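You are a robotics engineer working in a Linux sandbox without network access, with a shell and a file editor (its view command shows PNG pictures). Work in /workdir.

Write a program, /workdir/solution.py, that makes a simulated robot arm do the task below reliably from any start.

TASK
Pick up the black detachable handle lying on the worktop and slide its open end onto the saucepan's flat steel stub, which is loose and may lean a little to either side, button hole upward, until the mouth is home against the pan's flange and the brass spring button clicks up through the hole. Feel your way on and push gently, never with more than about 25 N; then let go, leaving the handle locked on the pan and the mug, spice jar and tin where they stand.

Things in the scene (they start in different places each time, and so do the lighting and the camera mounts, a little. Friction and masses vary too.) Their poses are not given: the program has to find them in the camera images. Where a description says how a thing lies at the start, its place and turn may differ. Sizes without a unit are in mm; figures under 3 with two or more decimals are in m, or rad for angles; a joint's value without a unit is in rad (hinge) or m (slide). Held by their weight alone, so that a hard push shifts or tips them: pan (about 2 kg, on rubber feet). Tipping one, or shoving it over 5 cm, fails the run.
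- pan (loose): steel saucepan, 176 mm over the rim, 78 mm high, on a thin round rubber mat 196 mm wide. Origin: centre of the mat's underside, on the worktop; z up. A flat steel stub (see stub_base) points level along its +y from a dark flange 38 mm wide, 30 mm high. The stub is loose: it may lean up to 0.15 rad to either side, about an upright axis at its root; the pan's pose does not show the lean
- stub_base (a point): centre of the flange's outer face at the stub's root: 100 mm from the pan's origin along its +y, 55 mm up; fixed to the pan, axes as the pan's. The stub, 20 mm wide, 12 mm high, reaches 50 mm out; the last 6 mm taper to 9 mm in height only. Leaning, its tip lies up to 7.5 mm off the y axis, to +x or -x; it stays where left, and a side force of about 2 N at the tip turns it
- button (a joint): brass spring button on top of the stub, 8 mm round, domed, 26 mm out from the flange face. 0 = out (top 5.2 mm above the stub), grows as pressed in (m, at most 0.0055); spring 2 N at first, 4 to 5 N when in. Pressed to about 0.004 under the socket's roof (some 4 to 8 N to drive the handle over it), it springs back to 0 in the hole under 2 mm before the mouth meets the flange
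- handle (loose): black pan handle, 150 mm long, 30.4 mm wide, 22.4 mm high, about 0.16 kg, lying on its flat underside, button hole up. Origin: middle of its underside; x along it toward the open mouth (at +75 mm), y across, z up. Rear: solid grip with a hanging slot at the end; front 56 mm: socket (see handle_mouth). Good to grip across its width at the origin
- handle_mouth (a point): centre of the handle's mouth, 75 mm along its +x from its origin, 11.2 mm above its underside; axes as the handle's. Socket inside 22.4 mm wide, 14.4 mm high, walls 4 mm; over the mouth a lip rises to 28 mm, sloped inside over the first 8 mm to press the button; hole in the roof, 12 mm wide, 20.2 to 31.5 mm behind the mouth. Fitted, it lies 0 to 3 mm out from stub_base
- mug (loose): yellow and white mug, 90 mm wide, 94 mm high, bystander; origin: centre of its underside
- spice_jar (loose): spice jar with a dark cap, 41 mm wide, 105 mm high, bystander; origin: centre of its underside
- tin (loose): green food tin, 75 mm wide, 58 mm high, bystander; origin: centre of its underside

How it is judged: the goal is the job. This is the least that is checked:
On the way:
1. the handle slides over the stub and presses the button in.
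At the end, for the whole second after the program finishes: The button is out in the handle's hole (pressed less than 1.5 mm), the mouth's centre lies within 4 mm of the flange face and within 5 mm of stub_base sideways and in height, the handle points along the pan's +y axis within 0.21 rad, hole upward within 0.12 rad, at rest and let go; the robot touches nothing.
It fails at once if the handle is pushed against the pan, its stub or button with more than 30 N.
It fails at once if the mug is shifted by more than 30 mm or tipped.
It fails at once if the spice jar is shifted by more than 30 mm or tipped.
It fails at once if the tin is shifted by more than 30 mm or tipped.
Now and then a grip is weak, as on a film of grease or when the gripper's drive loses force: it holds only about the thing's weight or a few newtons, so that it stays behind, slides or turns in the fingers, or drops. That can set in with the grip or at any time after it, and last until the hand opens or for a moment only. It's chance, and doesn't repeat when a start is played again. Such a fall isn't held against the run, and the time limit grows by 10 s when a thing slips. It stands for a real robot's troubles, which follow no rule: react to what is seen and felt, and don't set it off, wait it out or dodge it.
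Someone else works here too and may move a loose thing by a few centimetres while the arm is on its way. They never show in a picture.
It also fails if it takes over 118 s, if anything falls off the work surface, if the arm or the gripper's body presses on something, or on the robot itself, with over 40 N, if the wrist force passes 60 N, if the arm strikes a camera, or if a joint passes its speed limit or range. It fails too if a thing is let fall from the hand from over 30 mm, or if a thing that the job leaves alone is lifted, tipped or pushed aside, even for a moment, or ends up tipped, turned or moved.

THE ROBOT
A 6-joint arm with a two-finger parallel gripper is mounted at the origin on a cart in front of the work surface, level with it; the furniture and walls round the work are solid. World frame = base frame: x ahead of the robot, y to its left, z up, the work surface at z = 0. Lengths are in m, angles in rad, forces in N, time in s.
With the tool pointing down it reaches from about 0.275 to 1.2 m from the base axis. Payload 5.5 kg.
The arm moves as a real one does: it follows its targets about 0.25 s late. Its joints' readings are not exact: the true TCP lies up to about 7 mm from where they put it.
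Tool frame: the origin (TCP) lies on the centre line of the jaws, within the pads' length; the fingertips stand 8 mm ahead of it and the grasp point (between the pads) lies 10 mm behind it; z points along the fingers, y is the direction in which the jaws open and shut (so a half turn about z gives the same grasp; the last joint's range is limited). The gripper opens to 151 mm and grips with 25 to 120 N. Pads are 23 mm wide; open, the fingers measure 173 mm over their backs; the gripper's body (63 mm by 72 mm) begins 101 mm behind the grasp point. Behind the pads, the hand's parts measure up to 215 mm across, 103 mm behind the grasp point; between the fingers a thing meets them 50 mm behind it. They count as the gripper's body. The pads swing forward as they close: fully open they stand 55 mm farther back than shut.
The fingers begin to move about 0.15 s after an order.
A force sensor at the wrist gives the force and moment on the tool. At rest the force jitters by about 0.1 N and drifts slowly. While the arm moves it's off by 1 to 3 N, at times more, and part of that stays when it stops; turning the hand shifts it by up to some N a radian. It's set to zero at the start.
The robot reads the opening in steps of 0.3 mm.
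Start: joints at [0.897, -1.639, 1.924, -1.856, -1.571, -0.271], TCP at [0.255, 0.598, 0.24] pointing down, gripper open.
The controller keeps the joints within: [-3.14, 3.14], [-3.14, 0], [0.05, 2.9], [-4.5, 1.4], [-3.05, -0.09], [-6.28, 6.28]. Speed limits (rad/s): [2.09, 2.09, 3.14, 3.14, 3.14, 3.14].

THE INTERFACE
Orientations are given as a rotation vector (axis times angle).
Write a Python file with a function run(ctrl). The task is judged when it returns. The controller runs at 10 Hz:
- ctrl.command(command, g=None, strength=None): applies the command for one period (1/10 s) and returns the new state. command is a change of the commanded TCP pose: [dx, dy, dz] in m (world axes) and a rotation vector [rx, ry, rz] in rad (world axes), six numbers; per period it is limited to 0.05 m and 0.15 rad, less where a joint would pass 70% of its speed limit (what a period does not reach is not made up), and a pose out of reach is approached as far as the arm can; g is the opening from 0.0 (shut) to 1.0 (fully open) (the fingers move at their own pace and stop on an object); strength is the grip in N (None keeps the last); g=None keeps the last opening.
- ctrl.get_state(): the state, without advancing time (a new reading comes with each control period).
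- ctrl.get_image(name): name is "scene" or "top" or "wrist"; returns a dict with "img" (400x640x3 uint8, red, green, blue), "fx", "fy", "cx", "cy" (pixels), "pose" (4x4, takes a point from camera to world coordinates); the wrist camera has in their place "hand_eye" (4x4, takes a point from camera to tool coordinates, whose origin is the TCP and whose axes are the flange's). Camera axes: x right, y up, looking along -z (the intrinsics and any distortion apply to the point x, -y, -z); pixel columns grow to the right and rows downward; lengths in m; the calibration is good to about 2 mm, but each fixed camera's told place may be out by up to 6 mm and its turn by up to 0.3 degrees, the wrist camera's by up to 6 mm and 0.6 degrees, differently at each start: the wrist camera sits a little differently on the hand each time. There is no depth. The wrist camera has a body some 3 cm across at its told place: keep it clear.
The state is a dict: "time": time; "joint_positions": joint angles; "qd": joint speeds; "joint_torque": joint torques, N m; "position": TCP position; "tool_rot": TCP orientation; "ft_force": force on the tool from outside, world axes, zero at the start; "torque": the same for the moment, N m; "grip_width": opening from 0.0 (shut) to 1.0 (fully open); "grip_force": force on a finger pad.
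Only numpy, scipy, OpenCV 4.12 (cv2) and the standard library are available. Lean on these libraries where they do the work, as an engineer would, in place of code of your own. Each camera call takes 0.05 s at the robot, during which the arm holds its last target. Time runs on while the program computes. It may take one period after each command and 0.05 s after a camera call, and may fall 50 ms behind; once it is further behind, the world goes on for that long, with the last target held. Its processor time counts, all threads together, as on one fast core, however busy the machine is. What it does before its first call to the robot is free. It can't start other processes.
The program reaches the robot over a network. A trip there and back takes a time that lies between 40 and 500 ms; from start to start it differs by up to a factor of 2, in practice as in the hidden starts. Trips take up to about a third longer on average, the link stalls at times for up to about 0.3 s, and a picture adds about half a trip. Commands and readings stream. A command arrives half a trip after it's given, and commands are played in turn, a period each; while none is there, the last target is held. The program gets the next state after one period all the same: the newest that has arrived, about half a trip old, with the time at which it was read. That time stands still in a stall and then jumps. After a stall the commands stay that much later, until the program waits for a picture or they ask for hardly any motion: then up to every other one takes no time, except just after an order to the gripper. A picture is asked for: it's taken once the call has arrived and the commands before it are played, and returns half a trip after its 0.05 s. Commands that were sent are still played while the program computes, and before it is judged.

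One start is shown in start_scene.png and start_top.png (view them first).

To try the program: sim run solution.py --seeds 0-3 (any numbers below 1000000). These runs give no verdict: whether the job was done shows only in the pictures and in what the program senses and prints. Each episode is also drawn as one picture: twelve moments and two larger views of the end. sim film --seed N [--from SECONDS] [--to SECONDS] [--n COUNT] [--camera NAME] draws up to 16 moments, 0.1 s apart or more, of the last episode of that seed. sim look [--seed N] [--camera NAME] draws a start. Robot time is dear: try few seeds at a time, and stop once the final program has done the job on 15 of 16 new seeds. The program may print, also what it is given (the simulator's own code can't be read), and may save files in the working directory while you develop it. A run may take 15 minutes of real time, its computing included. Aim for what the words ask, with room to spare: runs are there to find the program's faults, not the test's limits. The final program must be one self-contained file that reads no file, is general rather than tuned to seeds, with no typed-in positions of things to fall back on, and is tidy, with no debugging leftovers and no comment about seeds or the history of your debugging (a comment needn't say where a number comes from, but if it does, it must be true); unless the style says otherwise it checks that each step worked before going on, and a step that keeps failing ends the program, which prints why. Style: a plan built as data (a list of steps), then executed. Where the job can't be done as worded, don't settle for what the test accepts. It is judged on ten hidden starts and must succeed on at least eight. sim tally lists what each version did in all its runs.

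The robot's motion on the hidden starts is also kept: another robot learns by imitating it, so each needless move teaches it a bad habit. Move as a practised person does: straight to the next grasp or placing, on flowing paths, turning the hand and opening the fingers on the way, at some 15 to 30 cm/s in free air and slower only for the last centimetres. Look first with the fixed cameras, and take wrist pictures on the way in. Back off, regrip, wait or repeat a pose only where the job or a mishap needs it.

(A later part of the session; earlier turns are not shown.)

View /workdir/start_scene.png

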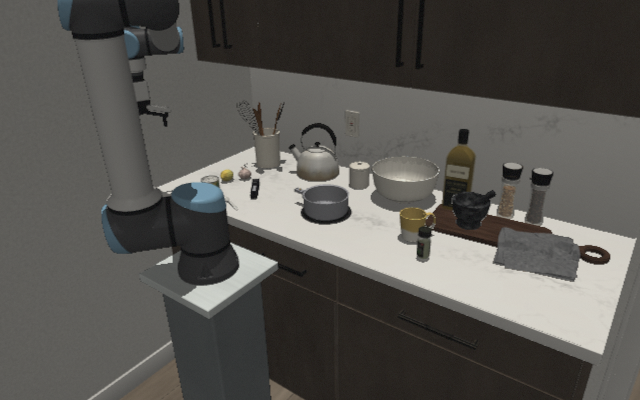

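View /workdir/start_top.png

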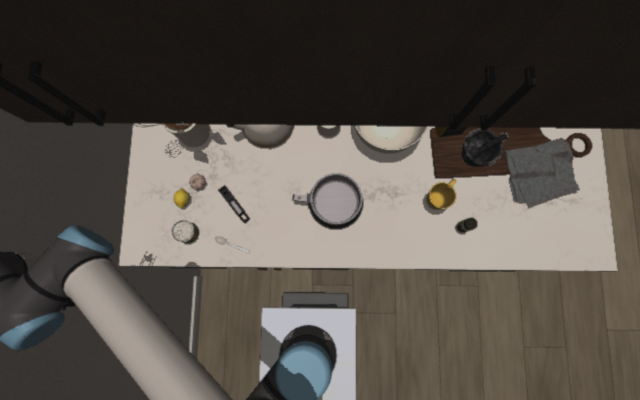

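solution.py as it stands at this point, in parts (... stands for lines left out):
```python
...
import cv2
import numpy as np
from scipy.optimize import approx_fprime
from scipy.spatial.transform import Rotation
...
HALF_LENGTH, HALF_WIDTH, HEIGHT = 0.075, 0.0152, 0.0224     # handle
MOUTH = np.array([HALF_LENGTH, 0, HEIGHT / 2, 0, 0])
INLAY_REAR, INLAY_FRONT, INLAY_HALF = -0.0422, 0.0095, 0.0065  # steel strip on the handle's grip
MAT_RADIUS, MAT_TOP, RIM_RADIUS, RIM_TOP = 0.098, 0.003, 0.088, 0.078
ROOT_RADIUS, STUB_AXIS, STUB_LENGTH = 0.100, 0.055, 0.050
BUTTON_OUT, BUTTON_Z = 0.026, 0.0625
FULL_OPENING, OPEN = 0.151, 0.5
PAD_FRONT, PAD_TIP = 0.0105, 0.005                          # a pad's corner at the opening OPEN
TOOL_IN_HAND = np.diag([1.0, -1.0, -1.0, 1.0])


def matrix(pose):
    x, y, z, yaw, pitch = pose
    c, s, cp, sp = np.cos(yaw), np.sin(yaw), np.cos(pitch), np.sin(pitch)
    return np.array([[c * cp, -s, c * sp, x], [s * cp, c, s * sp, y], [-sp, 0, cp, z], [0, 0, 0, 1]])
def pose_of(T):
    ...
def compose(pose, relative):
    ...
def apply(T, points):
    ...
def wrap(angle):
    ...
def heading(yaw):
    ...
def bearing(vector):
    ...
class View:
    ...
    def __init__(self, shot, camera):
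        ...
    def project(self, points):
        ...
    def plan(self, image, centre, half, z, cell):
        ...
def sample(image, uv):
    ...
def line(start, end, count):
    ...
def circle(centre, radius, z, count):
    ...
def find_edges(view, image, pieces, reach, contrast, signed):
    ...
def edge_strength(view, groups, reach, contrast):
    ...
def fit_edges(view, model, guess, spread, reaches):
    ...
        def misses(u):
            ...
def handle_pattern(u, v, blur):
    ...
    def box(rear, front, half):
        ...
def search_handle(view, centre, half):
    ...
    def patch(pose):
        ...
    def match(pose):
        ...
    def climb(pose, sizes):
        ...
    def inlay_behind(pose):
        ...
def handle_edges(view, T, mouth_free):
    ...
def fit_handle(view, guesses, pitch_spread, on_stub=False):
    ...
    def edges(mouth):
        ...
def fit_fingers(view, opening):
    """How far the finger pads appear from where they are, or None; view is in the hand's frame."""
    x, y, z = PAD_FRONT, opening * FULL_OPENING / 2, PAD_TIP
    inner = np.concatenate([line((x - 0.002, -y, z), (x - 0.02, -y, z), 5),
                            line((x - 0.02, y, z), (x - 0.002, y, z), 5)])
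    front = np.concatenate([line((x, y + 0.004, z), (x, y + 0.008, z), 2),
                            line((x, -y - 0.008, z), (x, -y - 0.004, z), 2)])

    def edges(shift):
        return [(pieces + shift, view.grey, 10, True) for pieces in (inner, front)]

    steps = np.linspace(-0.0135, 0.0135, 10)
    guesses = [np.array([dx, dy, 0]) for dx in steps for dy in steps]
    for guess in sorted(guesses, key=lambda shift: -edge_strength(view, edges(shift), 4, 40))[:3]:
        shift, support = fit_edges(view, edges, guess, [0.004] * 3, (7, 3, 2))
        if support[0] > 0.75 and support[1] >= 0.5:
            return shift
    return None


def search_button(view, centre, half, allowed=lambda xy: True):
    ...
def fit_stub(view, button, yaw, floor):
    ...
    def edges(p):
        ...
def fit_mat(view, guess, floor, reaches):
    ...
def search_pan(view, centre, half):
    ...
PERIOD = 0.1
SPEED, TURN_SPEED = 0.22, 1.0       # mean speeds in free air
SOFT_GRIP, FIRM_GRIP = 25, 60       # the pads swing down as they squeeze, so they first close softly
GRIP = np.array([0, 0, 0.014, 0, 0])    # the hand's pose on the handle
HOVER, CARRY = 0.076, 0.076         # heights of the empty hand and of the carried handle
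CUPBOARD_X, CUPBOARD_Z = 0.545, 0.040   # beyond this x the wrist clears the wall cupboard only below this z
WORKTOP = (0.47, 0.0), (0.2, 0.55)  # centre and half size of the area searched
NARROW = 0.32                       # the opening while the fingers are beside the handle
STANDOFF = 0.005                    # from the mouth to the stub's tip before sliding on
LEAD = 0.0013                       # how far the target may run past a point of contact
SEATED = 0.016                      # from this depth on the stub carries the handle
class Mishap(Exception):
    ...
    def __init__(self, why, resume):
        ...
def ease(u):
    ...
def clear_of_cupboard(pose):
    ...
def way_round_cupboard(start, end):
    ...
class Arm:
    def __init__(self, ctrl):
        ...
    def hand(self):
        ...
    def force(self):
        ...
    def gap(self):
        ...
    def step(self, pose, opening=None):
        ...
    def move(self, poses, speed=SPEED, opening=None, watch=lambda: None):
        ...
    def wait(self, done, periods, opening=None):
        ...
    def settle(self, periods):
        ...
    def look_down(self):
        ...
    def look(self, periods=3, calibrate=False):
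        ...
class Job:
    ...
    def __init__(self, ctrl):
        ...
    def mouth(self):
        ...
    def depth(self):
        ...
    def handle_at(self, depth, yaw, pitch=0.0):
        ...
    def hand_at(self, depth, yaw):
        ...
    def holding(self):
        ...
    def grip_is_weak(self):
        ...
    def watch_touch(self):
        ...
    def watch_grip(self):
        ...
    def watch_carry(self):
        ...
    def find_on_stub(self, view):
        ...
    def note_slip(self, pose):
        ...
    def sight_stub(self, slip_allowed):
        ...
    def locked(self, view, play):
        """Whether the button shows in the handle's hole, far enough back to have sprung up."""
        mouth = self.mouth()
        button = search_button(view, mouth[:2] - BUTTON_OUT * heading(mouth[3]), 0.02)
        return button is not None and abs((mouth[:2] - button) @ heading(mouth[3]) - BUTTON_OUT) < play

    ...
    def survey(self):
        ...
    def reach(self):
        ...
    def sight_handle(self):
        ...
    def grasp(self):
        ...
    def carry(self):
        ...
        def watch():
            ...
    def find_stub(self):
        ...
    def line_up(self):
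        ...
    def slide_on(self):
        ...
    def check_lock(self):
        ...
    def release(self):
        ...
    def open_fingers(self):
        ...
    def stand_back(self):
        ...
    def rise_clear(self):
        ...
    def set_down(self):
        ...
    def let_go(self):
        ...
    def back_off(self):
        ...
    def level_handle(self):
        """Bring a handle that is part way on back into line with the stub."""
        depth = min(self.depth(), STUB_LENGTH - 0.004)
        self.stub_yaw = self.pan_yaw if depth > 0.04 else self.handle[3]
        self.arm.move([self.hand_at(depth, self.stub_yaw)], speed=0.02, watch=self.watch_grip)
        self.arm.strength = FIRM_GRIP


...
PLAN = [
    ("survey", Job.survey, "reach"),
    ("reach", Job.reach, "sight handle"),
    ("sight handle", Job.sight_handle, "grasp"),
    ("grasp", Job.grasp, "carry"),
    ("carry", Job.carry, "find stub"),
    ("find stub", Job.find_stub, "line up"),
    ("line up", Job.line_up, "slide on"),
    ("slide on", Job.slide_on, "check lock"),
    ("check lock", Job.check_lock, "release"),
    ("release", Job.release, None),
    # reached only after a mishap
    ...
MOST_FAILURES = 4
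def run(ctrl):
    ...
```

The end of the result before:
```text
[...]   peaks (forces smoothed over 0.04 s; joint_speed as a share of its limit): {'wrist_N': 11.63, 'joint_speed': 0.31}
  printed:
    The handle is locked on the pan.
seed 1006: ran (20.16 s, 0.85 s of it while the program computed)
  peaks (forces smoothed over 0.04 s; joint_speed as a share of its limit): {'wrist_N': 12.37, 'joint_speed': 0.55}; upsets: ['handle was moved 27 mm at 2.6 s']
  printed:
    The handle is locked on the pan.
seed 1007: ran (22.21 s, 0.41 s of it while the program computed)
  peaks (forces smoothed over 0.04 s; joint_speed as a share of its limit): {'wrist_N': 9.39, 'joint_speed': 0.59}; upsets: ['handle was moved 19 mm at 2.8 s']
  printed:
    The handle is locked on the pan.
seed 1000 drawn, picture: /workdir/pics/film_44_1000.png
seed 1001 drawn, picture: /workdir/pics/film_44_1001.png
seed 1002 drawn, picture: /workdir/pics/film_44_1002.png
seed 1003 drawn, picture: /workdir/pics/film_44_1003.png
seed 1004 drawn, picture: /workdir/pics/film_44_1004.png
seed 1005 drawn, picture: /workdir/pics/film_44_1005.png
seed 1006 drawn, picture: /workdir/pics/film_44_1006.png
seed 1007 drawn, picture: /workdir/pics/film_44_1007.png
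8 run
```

```bash
cd /workdir; cat > ends.py <<'E'
import cv2,numpy as np,sys
A=[]
for f in sys.argv[1:]:
    im=cv2.imread(f); a=im[675:1125,0:600][20:340,240:420]
    a=cv2.resize((255*(a/255)**.6).astype('u1'),None,fx=2.4,fy=2.4,interpolation=cv2.INTER_CUBIC)[:520]; cv2.putText(a,f[-8:-4],(5,500),0,.8,(0,0,255),2)
    A.append(np.vstack([a,cv2.resize(im[675:1125,600:][120:300,100:532],(a.shape[1],180))]))
cv2.imwrite('m1.png',np.vstack([np.hstack(A[i:i+4]) for i in range(0,len(A),4)]))
E
python3 ends.py pics/film_44_*.png; sim film --seed 1001 --from 13 --to 19 --n 12 --camera wrist
```

View /workdir/m1.png

```text
picture: /workdir/pics/part_0_1001.png
```

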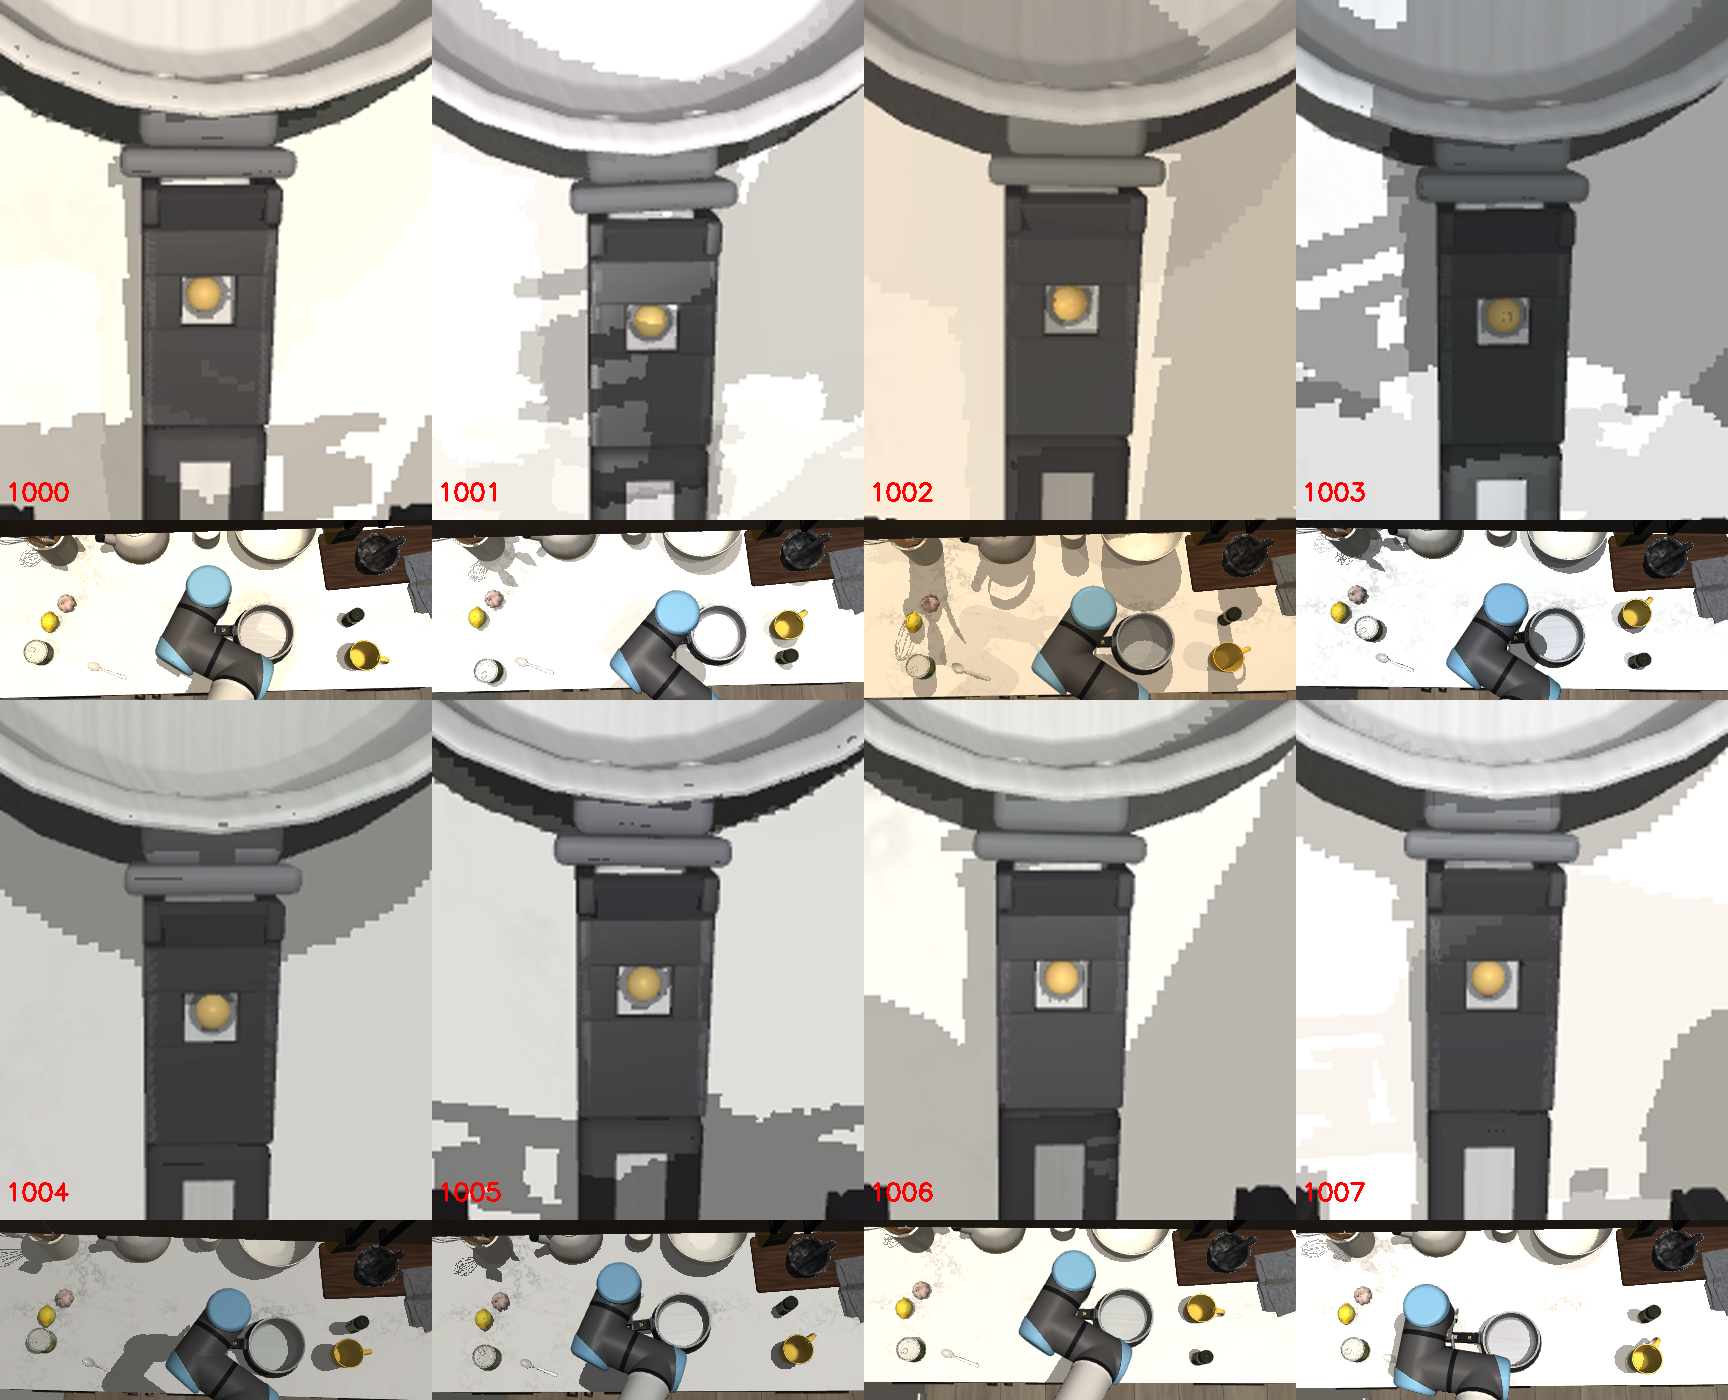

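View /workdir/pics/part_0_1001.png

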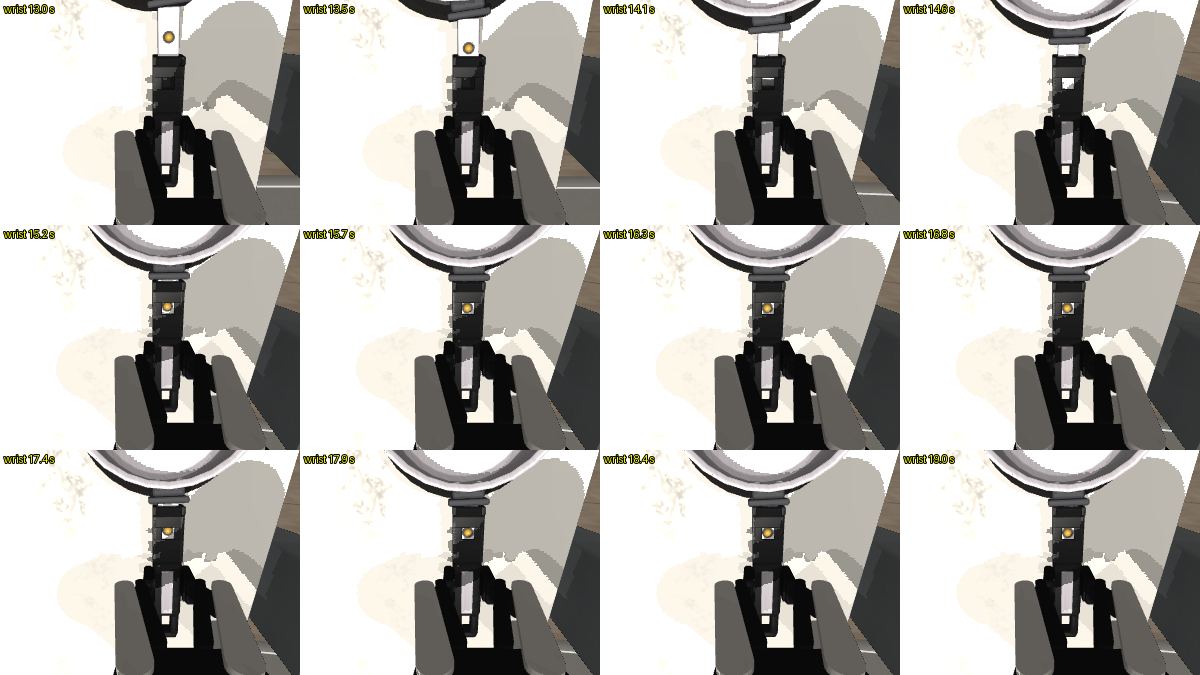

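```bash
cd /workdir; cat solution.py wrap.py > dev.py; sim run dev.py --seeds 1001
```

```text
seed 1001: ran (20.4 s, 1.11 s of it while the program computed)
  peaks (forces smoothed over 0.04 s; joint_speed as a share of its limit): {'wrist_N': 9.54, 'joint_speed': 0.3}; upsets: ['handle was moved 31 mm at 3.0 s']
  printed:
       sight handle 4.2 [ 0.5235  0.1451  0.0073 -0.033   0.    ] [ 0.4329 -0.2215] [-1.4514 -1.4514  0.    ] [-0.0048 -0.0065 -0.0074]
       grasp 6.9 [ 0.5235  0.1465  0.0084 -0.0269 -0.0013] [ 0.4329 -0.2215] [-1.4514 -1.4514  0.0085] 
       find stub 9.8 [-0.0003  0.0013 -0.014   0.008   0.004 ] [ 0.4349 -0.217 ] [-1.5463 -1.4268  0.0085] 
       line up 11.4 [-0.0003  0.0014 -0.0139  0.0082  0.0047] [ 0.435  -0.2171] [-1.5591 -1.4268  0.0085] 
       slide on 16.4 [-0.0003  0.0014 -0.0139  0.0082  0.0047] [ 0.435  -0.2171] [-1.5591 -1.4268  0.0085] 
       lock 0.0493 0.0275 [0. 0.]
       lock 0.0478 0.0262 [0. 0.]
    The handle is locked on the pan.
    tag 047580
seed 1001 drawn, picture: /workdir/pics/film_45_1001.png
1 run
```

```bash
cd /workdir; cat > t15.py <<'E'
from solution import *
import solution,pickle
np.set_printoptions(precision=4,suppress=True,linewidth=200)
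P,L=pickle.load(open('d/r_047580.pkl','rb'));A=[]
o=solution.fit_edges
def f(*a):
    r=o(*a); print('   fit',np.array(a[2]),*r); return r
solution.fit_edges=f
for p in (P[1],P[-1]):
    he=TOOL_IN_HAND@p['hand_eye']; sh=fit_fingers(View(p,he),.5); print(sh)
    A.append(cv2.resize(p['img'][60:330,240:500,::-1],None,fx=3,fy=3,interpolation=cv2.INTER_CUBIC))
cv2.imwrite('m.png',np.hstack(A))
E
python3 t15.py
```

View /workdir/m.png

```text
   fit [-0.0015 -0.0045  0.    ] [-0.0048 -0.0066 -0.0076] [0.8 1. ]
[-0.0048 -0.0066 -0.0076]
   fit [-0.0015 -0.0045  0.    ] [-0.002  -0.0046 -0.0001] [1. 1.]
[-0.002  -0.0046 -0.0001]
```

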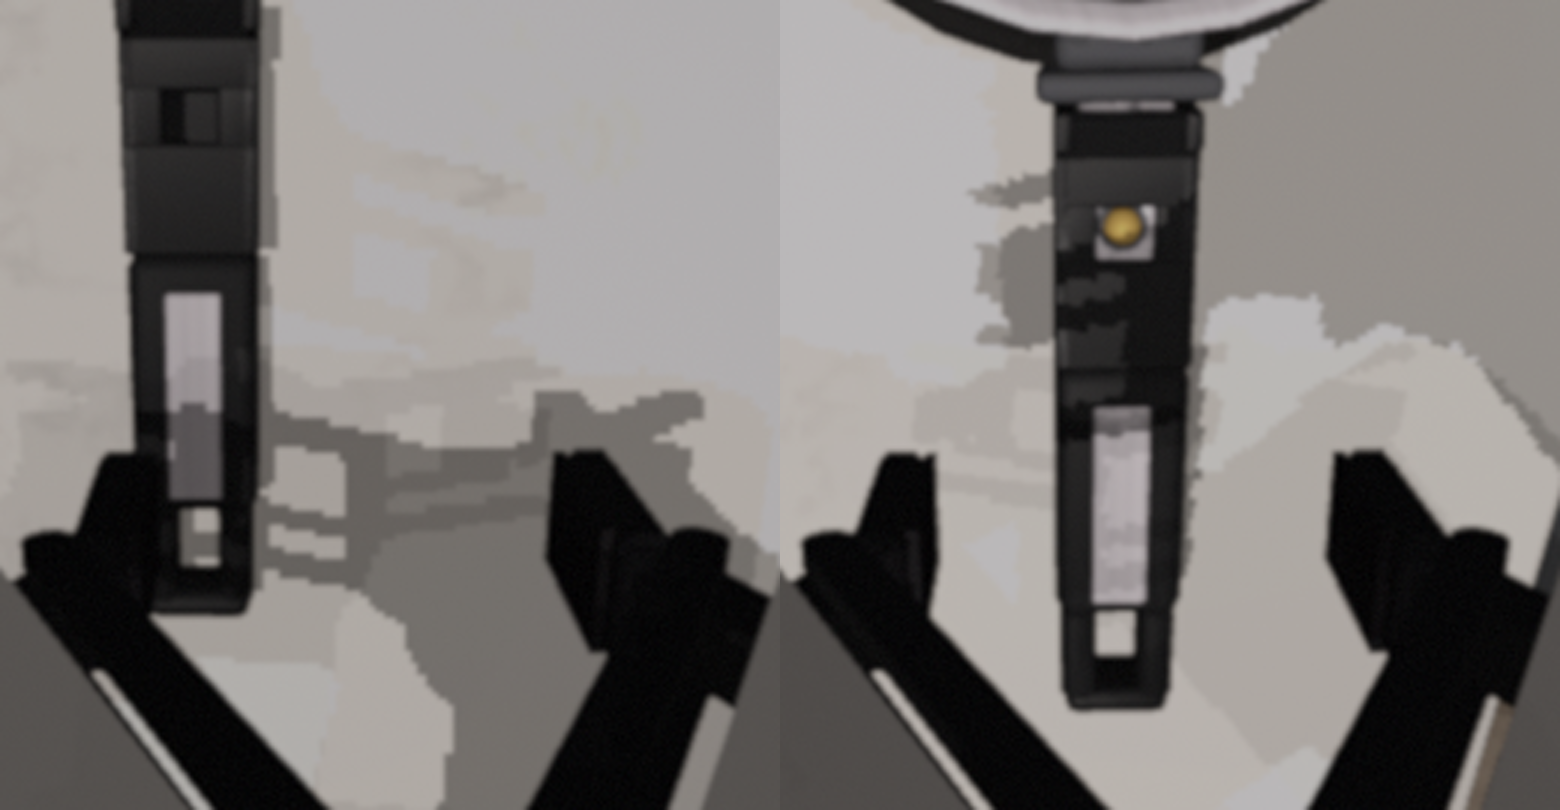

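```bash
cd /workdir; cat > t16.py <<'E'
from solution import *
import pickle,glob
np.set_printoptions(precision=2,suppress=True,linewidth=200);A=[]
for f in sorted(glob.glob('d/r_*'))[:12]:
  P,L=pickle.load(open(f,'rb'));p=P[-1]
  if abs(p['s']['grip_width']-.5)>.02: continue
  v=View(p,TOOL_IN_HAND@p['hand_eye']); sh=fit_fingers(v,p['s']['grip_width']); x,y,z=PAD_FRONT,p['s']['grip_width']*.0755,PAD_TIP
  m=lambda q:[(np.concatenate([line((x,y+q[1],z+.024),(x,y+q[0],z+.005),5),line((x,-y-q[2],z+.005),(x,-y-q[3],z+.024),5)])+sh,v.grey,10,True)]
  q,s=fit_edges(v,m,[.01,.012,.01,.012],[.004]*4,(7,3,2)); print(q*1e3,s)
E
python3 t16.py
```

```text
[10.   12.   10.62 13.46] [0.1]
[10. 12. 10. 12.] [0.]
[10. 12. 10. 12.] [0.]
[10. 12. 10. 12.] [0.]
[10. 12. 10. 12.] [0.]
[10.   12.   15.11 21.1 ] [0.5]
[10. 12. 10. 12.] [0.]
[12.05 16.8  10.   12.  ] [0.1]
[10. 12. 10. 12.] [0.]
[10. 12. 10. 12.] [0.]
[10. 12. 10. 12.] [0.]
[10. 12. 10. 12.] [0.]
```

```bash
cd /workdir; sed -i 's/,5)\])+sh/,5)])[:,::-1]+sh/' t16.py; python3 t16.py
```

```text
[9.4  9.54 9.46 9.29] [1.]
[9.49 9.72 9.32 9.39] [1.]
[9.6  9.66 9.42 9.37] [1.]
[9.56 9.77 9.   9.09] [1.]
[9.64 9.78 9.09 8.93] [1.]
[9.38 9.49 9.33 9.43] [1.]
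[9.4  9.37 9.53 9.69] [1.]
[9.63 9.73 8.94 8.99] [1.]
[9.55 9.74 9.2  9.08] [1.]
[9.56 9.67 9.43 9.5 ] [1.]
[10.05 10.05  9.75  9.68] [1.]
[9.52 9.62 9.44 9.54] [1.]
```

```bash
cd /workdir; python3 - <<'E'
s=open('solution.py').read()
def rep(a,b):
    global s
    assert a in s,a
    s=s.replace(a,b)
rep('''    front = np.concatenate([line((x, y + 0.004''','''    back = y + FINGER_THICKNESS
    outer = np.concatenate([line((x, back, z + 0.005), (x, back, z + 0.024), 7),
                            line((x, -back, z + 0.024), (x, -back, z + 0.005), 7)])
    front = np.concatenate([line((x, y + 0.004''')
rep("for pieces in (inner, front)]","for pieces in (inner, outer, front)]")
rep("if support[0] > 0.75 and support[1] >= 0.5:","if support[:2].mean() > 0.7 and support[2] >= 0.5:")
rep("TOOL_IN_HAND = np","FINGER_THICKNESS = 0.00945\nTOOL_IN_HAND = np")
rep("return button is not None and abs((mouth[:2] - button) @ heading(mouth[3]) - BUTTON_OUT) < play","return button is not None and -play < (mouth[:2] - button) @ heading(mouth[3]) - BUTTON_OUT < 0.004")
rep("depth = min(self.depth(), STUB_LENGTH - 0.004)","depth = min(self.depth(), STUB_LENGTH - 0.002)")
open('solution.py','w').write(s)
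E
python3 - <<'E'
import sys; sys.path.insert(0,'/workdir')
from solution import *
import pickle,glob,time
np.set_printoptions(precision=1,suppress=True)
for f in sorted(glob.glob('/workdir/d/r_*')):
  P,L=pickle.load(open(f,'rb')); W=[p for p in P if p['name']=='wrist' and abs(p['s']['grip_width']-.5)<.02]
  o=[fit_fingers(View(p,TOOL_IN_HAND@p['hand_eye']),p['s']['grip_width']) for p in W[:3]];print(f[-10:],*[x if x is None else x*1e3 for x in o])
E
cat solution.py wrap.py > dev.py;  sim run dev.py --seeds 1001
```

```text
006540.pkl [-0.6 -1.9 -2. ] [-0.7 -1.8 -1.5]
047580.pkl [-1.7 -4.5  0.3] [-1.9 -4.5  0.2]
048157.pkl [ 0.8 -0.2  2.1] [ 0.9 -0.2  2. ] [ 0.8 -0.2  2.2]
137265.pkl [ 1.   1.1 -1.7] [ 0.9  1.1 -1.5]
169126.pkl [-3.3 -1.9  0.2] [-3.4 -2.  -0.1]
202601.pkl [ 2.6 -5.9  0.9] [ 2.5 -6.   1.1]
240186.pkl [ 1.4 -0.7  2.3] [ 1.4 -0.7  2.3] [ 1.4 -0.8  2.3]
266247.pkl [ 4.8 -2.3 -2.7] [ 4.9 -2.4 -2.7]
274763.pkl [-0.6  0.8  2.1] [-0.5  0.8  1.9]
295805.pkl [ 2.  -0.9 -4.9] [ 2.  -0.9 -5.1]
306470.pkl [ 0.3 -1.9 -0.1] [ 0.3 -1.9 -0.3] [ 0.3 -1.9  0.1]
338735.pkl [ 1.  -2.5  4.4] [ 1.1 -2.5  4.3]
428314.pkl [ 3.2 -1.6  1.5] [ 3.1 -1.6  0.7] [ 3.2 -1.6  1.5]
462728.pkl [-1.1  3.2  0.5] [-1.   3.1  0.2]
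498285.pkl [-3.8  0.7  2.1] [-3.9  0.7  2.3]
539693.pkl [0.8 0.5 1.4] [0.7 0.5 1.4]
571360.pkl [-1.6 -0.9  3.3] [-1.6 -0.9  3.3]
652022.pkl [ 1.2 -0.9  2.2] [ 1.2 -0.9  2.2] [ 1.1 -0.9  2.2]
848048.pkl [-0.3 -1.7  5.3] [-0.4 -1.7  5.6]
886655.pkl [-1.9 -2.1  1.6] [-2.1 -2.1  2. ]
933761.pkl [ 1.5 -4.9 -1.7] [ 1.5 -4.9 -1.8] [ 1.5 -4.9 -1.8]
934558.pkl [ 5.7  3.9 -2.4] [ 5.7  3.9 -2.5]
seed 1001: ran (20.3 s, 0.82 s of it while the program computed)
  peaks (forces smoothed over 0.04 s; joint_speed as a share of its limit): {'wrist_N': 9.41, 'joint_speed': 0.3}; upsets: ['handle was moved 31 mm at 3.0 s']
  printed:
       sight handle 4.2 [ 0.5204  0.1431 -0.0004 -0.0332  0.    ] [ 0.4329 -0.2215] [-1.4514 -1.4514  0.    ] [-0.0017 -0.0045  0.0003]
       grasp 6.8 [ 0.5206  0.1425  0.0011 -0.0254  0.0004] [ 0.4329 -0.2215] [-1.4514 -1.4514  0.001 ] 
       find stub 9.5 [-0.0001 -0.0006 -0.0138  0.0101  0.0039] [ 0.4325 -0.2143] [-1.5469 -1.4266  0.001 ] 
       line up 11.3 [-0.0001 -0.0006 -0.0137  0.0098  0.0042] [ 0.4335 -0.2142] [-1.5433 -1.4266  0.001 ] 
       slide on 16.3 [-0.0001 -0.0006 -0.0137  0.0098  0.0042] [ 0.4335 -0.2142] [-1.5433 -1.4266  0.001 ] 
       lock 0.0496 0.0259 [0. 0.]
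       lock 0.0481 0.025 [0. 0.]
    The handle is locked on the pan.
    tag 047580
seed 1001 drawn, picture: /workdir/pics/film_46_1001.png
1 run
```

```bash
cd /workdir; sim run solution.py --seeds 2000-2007 | grep -v drawn; python3 ends.py pics/film_*_200[0-7].png
```

View /workdir/m1.png

```text
seed 2000: ran (20.01 s, 0.95 s of it while the program computed)
  peaks (forces smoothed over 0.04 s; joint_speed as a share of its limit): {'wrist_N': 10.76, 'joint_speed': 0.59}; upsets: ['handle was moved 18 mm at 2.5 s']
  printed:
    The handle is locked on the pan.
seed 2001: ran (20.84 s, 0.48 s of it while the program computed)
  peaks (forces smoothed over 0.04 s; joint_speed as a share of its limit): {'wrist_N': 9.78, 'joint_speed': 0.39}
  printed:
    The handle is locked on the pan.
seed 2002: ran (20.99 s, 1.17 s of it while the program computed)
  peaks (forces smoothed over 0.04 s; joint_speed as a share of its limit): {'wrist_N': 9.87, 'joint_speed': 0.39}
  printed:
    The handle is locked on the pan.
seed 2003: ran (22.9 s, 0.84 s of it while the program computed)
  peaks (forces smoothed over 0.04 s; joint_speed as a share of its limit): {'wrist_N': 12.06, 'joint_speed': 0.54}
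  printed:
    The handle is locked on the pan.
seed 2004: ran (19.61 s, 0.63 s of it while the program computed)
  peaks (forces smoothed over 0.04 s; joint_speed as a share of its limit): {'wrist_N': 11.2, 'joint_speed': 0.6}; upsets: ['handle was moved 35 mm at 2.5 s']
  printed:
    The handle is locked on the pan.
seed 2005: ran (22.74 s, 0.62 s of it while the program computed)
  peaks (forces smoothed over 0.04 s; joint_speed as a share of its limit): {'wrist_N': 10.94, 'joint_speed': 0.36}; upsets: ['handle was moved 27 mm at 2.8 s']
  printed:
    The handle is locked on the pan.
seed 2006: ran (20.42 s, 0.84 s of it while the program computed)
  peaks (forces smoothed over 0.04 s; joint_speed as a share of its limit): {'wrist_N': 12.1, 'joint_speed': 0.33}; upsets: ['handle was moved 24 mm at 2.8 s']
  printed:
    The handle is locked on the pan.
seed 2007: ran (20.75 s, 0.93 s of it while the program computed)
  peaks (forces smoothed over 0.04 s; joint_speed as a share of its limit): {'wrist_N': 11.82, 'joint_speed': 0.34}; upsets: ['handle was moved 34 mm at 2.5 s']
  printed:
    The handle is locked on the pan.
8 run
```

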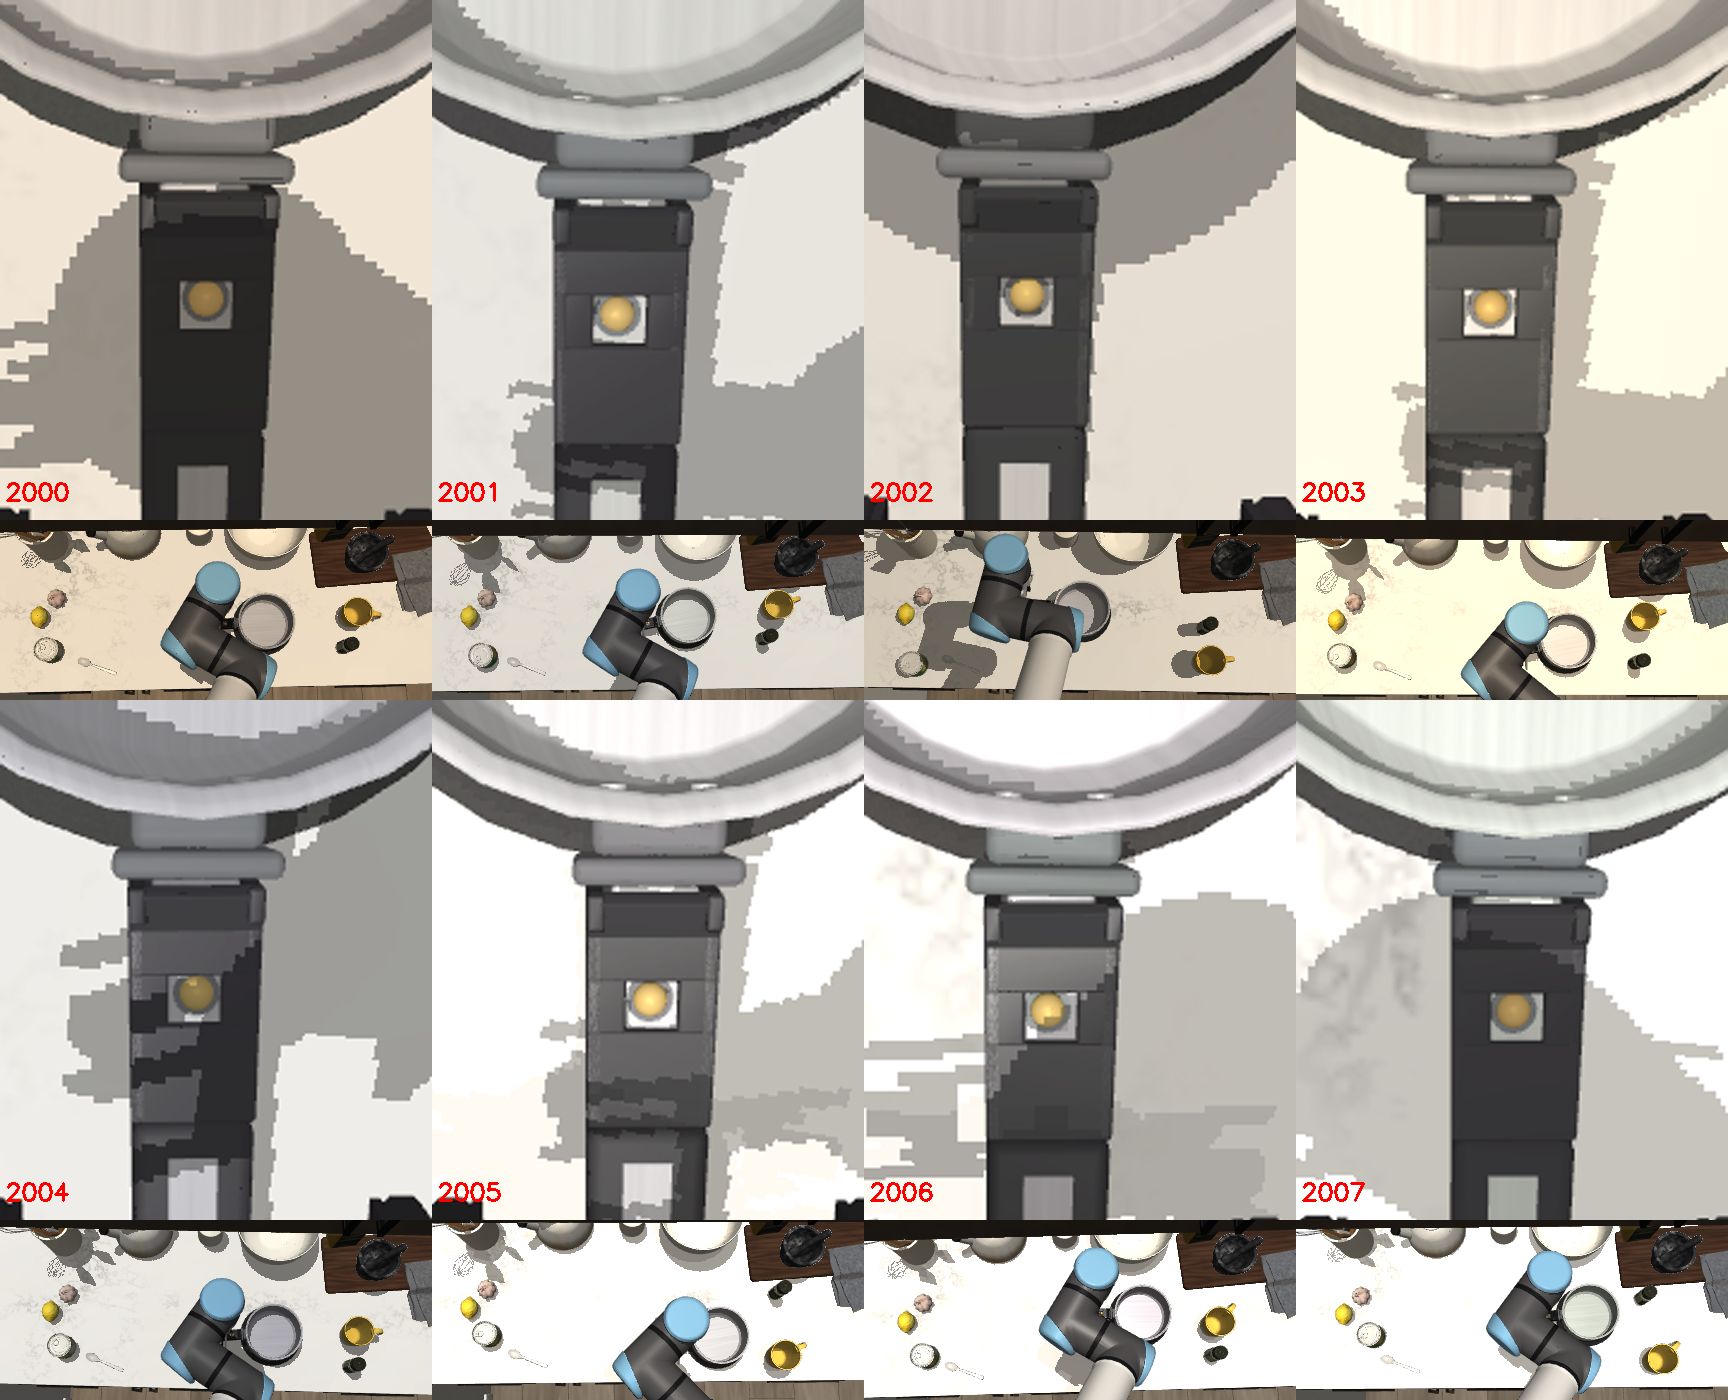

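```bash
cd /workdir; sim run solution.py --seeds 2008-2015 | grep -v drawn; python3 ends.py pics/film_*_200[89].png pics/film_*_201[0-5].png; sim tally
```

View /workdir/m1.png

```text
seed 2008: ran (20.85 s, 0.57 s of it while the program computed)
  peaks (forces smoothed over 0.04 s; joint_speed as a share of its limit): {'wrist_N': 10.82, 'joint_speed': 0.43}
  printed:
    The handle is locked on the pan.
seed 2009: ran (19.7 s, 0.62 s of it while the program computed)
  peaks (forces smoothed over 0.04 s; joint_speed as a share of its limit): {'wrist_N': 10.98, 'joint_speed': 0.3}; upsets: ['handle was moved 31 mm at 2.6 s']
  printed:
    The handle is locked on the pan.
seed 2010: ran (22.5 s, 0.62 s of it while the program computed)
  peaks (forces smoothed over 0.04 s; joint_speed as a share of its limit): {'wrist_N': 12.03, 'joint_speed': 0.38}
  printed:
    The handle is locked on the pan.
seed 2011: ran (20.36 s, 0.56 s of it while the program computed)
  peaks (forces smoothed over 0.04 s; joint_speed as a share of its limit): {'wrist_N': 9.75, 'joint_speed': 0.32}; upsets: ['handle was moved 30 mm at 2.8 s']
  printed:
    The handle is locked on the pan.
seed 2012: ran (21.49 s, 0.51 s of it while the program computed)
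  peaks (forces smoothed over 0.04 s; joint_speed as a share of its limit): {'wrist_N': 10.31, 'joint_speed': 0.31}
  printed:
    The handle is locked on the pan.
seed 2013: ran (24.57 s, 1.19 s of it while the program computed)
  peaks (forces smoothed over 0.04 s; joint_speed as a share of its limit): {'wrist_N': 10.07, 'joint_speed': 0.38}; upsets: ['handle was moved 24 mm at 2.8 s']
  printed:
    6.8 s, grasp: the grip is weak
    The handle is locked on the pan.
seed 2014: ran (20.6 s, 0.59 s of it while the program computed)
  peaks (forces smoothed over 0.04 s; joint_speed as a share of its limit): {'wrist_N': 10.55, 'joint_speed': 0.3}; upsets: ['handle was moved 28 mm at 2.7 s']
  printed:
    The handle is locked on the pan.
seed 2015: ran (20.16 s, 0.98 s of it while the program computed)
  peaks (forces smoothed over 0.04 s; joint_speed as a share of its limit): {'wrist_N': 8.46, 'joint_speed': 0.35}; upsets: ['handle was moved 31 mm at 2.9 s']
  printed:
    The handle is locked on the pan.
8 run
versions 1-10: 28 runs
version 11, inj_23.py: 1 runs, on seeds 23; peak wrist force 62 N, highest fall 0 mm, largest shift of a thing to be left alone 0 mm
version 12, inj_24.py: 1 runs, on seeds 24; peak wrist force 10 N, highest fall 1 mm, largest shift of a thing to be left alone 0 mm
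version 13, inj_22.py: 1 runs, on seeds 22; peak wrist force 11 N, highest fall 0 mm, largest shift of a thing to be left alone 0 mm
version 14, inj_23.py: 1 runs, on seeds 23; peak wrist force 60 N, highest fall 0 mm, largest shift of a thing to be left alone 0 mm
version 15, inj_21.py: 1 runs, on seeds 21; peak wrist force 8 N, highest fall 1 mm, largest shift of a thing to be left alone 0 mm
version 16, inj_23.py: 1 runs, on seeds 23; peak wrist force 12 N, highest fall 1 mm, largest shift of a thing to be left alone 0 mm
version 17, inj_26.py: 1 runs, on seeds 26; peak wrist force 10 N, highest fall 1 mm, largest shift of a thing to be left alone 0 mm
version 18, inj_27.py: 1 runs, on seeds 27; peak wrist force 11 N, highest fall 3 mm, largest shift of a thing to be left alone 0 mm
version 19, solution.py: 8 runs, on seeds 1000-1007; peak wrist force 14 N, highest fall 4 mm, largest shift of a thing to be left alone 0 mm
version 20, dev.py: 1 runs, on seeds 1001; peak wrist force 10 N, highest fall 0 mm, largest shift of a thing to be left alone 0 mm
version 21, dev.py: 1 runs, on seeds 1001; peak wrist force 9 N, highest fall 0 mm, largest shift of a thing to be left alone 0 mm
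version 22, solution.py as it stands: 16 runs, on seeds 2000-2015; peak wrist force 12 N, highest fall 1 mm, largest shift of a thing to be left alone 0 mm
```

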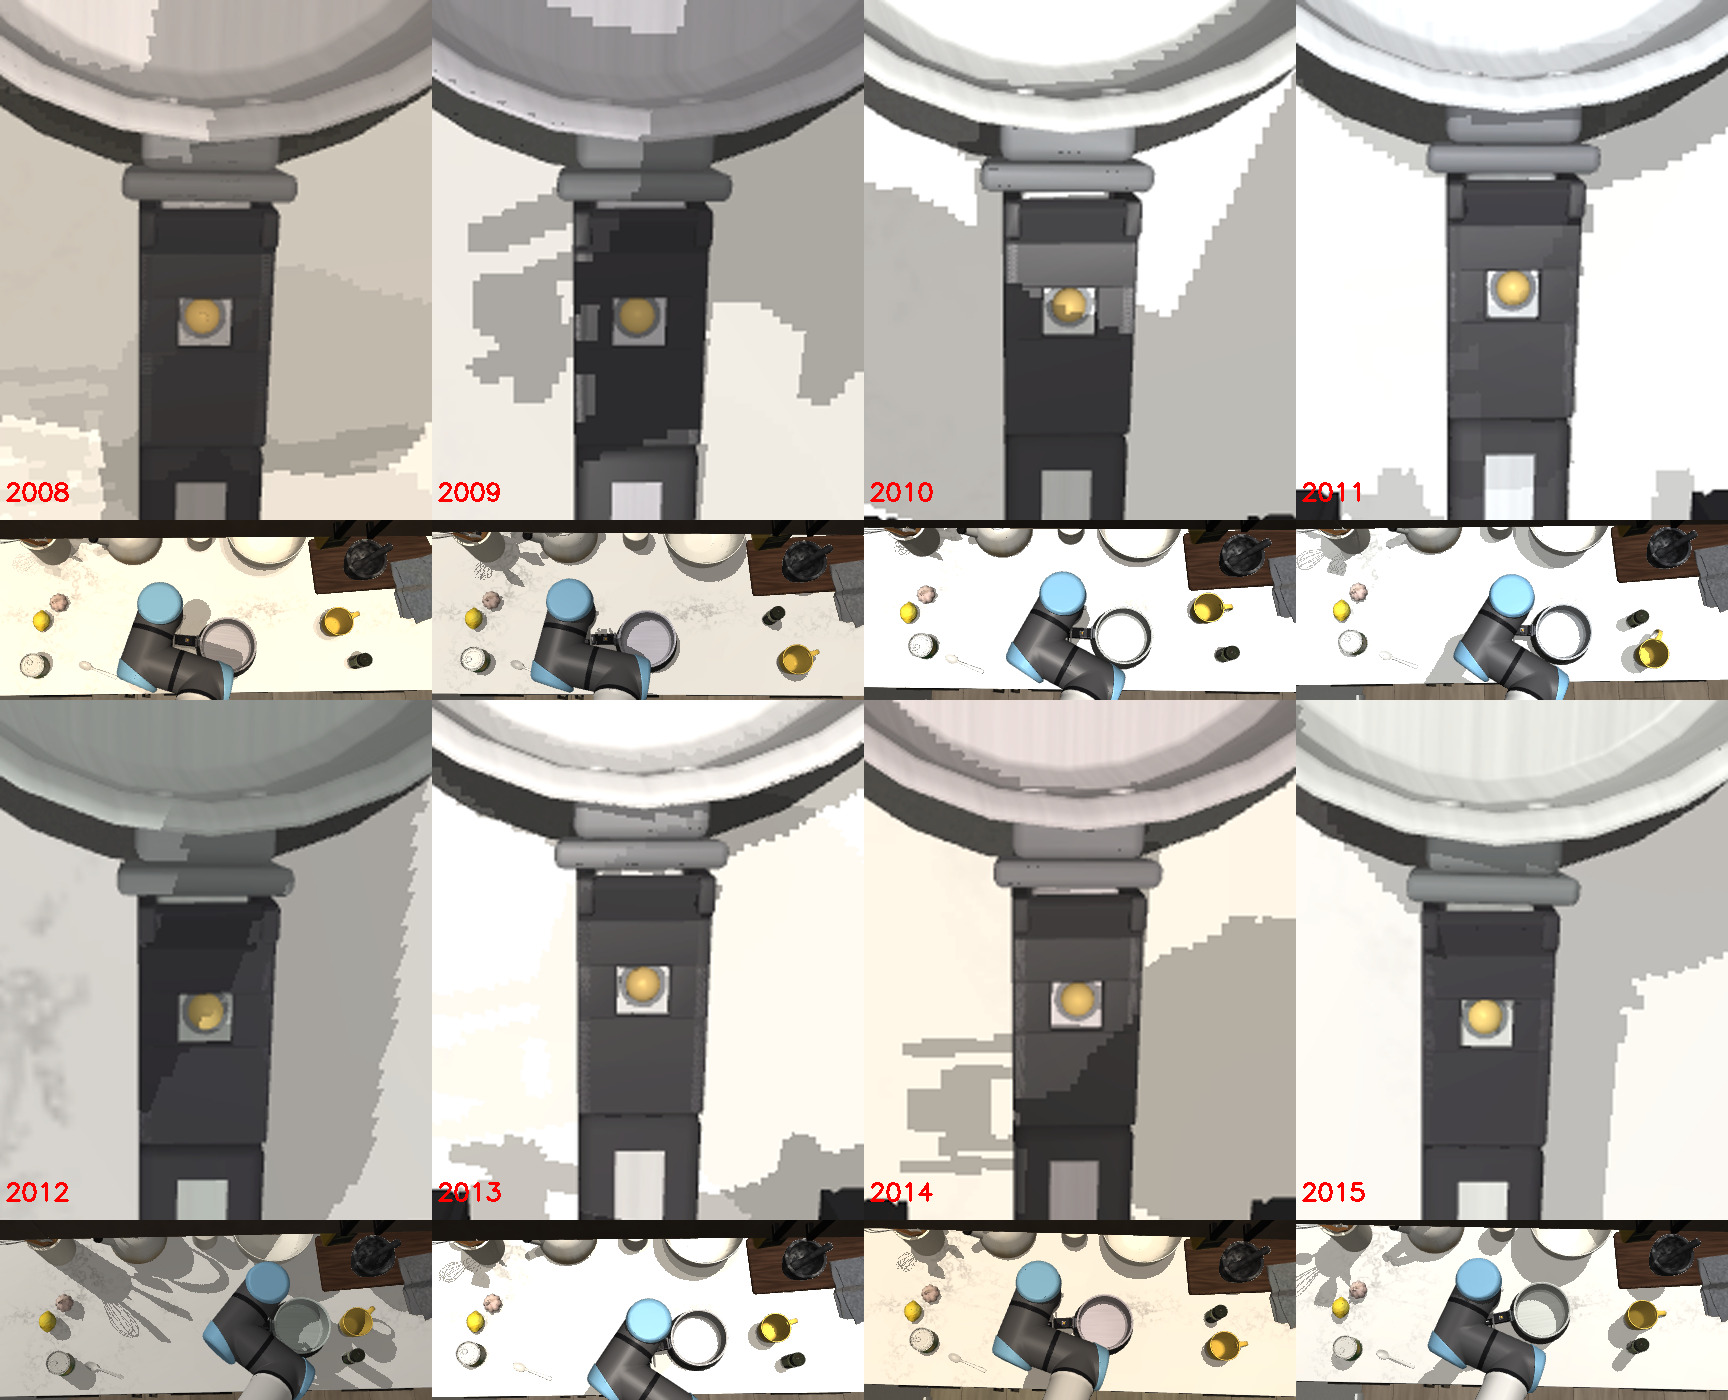

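```bash
cd /workdir; grep -nE "print|import|open\(|seed|pickle" solution.py; wc -l solution.py; python3 -m py_compile solution.py && echo ok
```

```text
7:import cv2
8:import numpy as np
9:from scipy.optimize import approx_fprime
10:from scipy.spatial.transform import Rotation
829:            print(f"{job.arm.state['time']:.1f} s, {name}: {mishap}")
831:                print(f"Giving up: '{name}' failed {MOST_FAILURES} times.")
834:    print("The handle is locked on the pan.")
834 solution.py
ok
```

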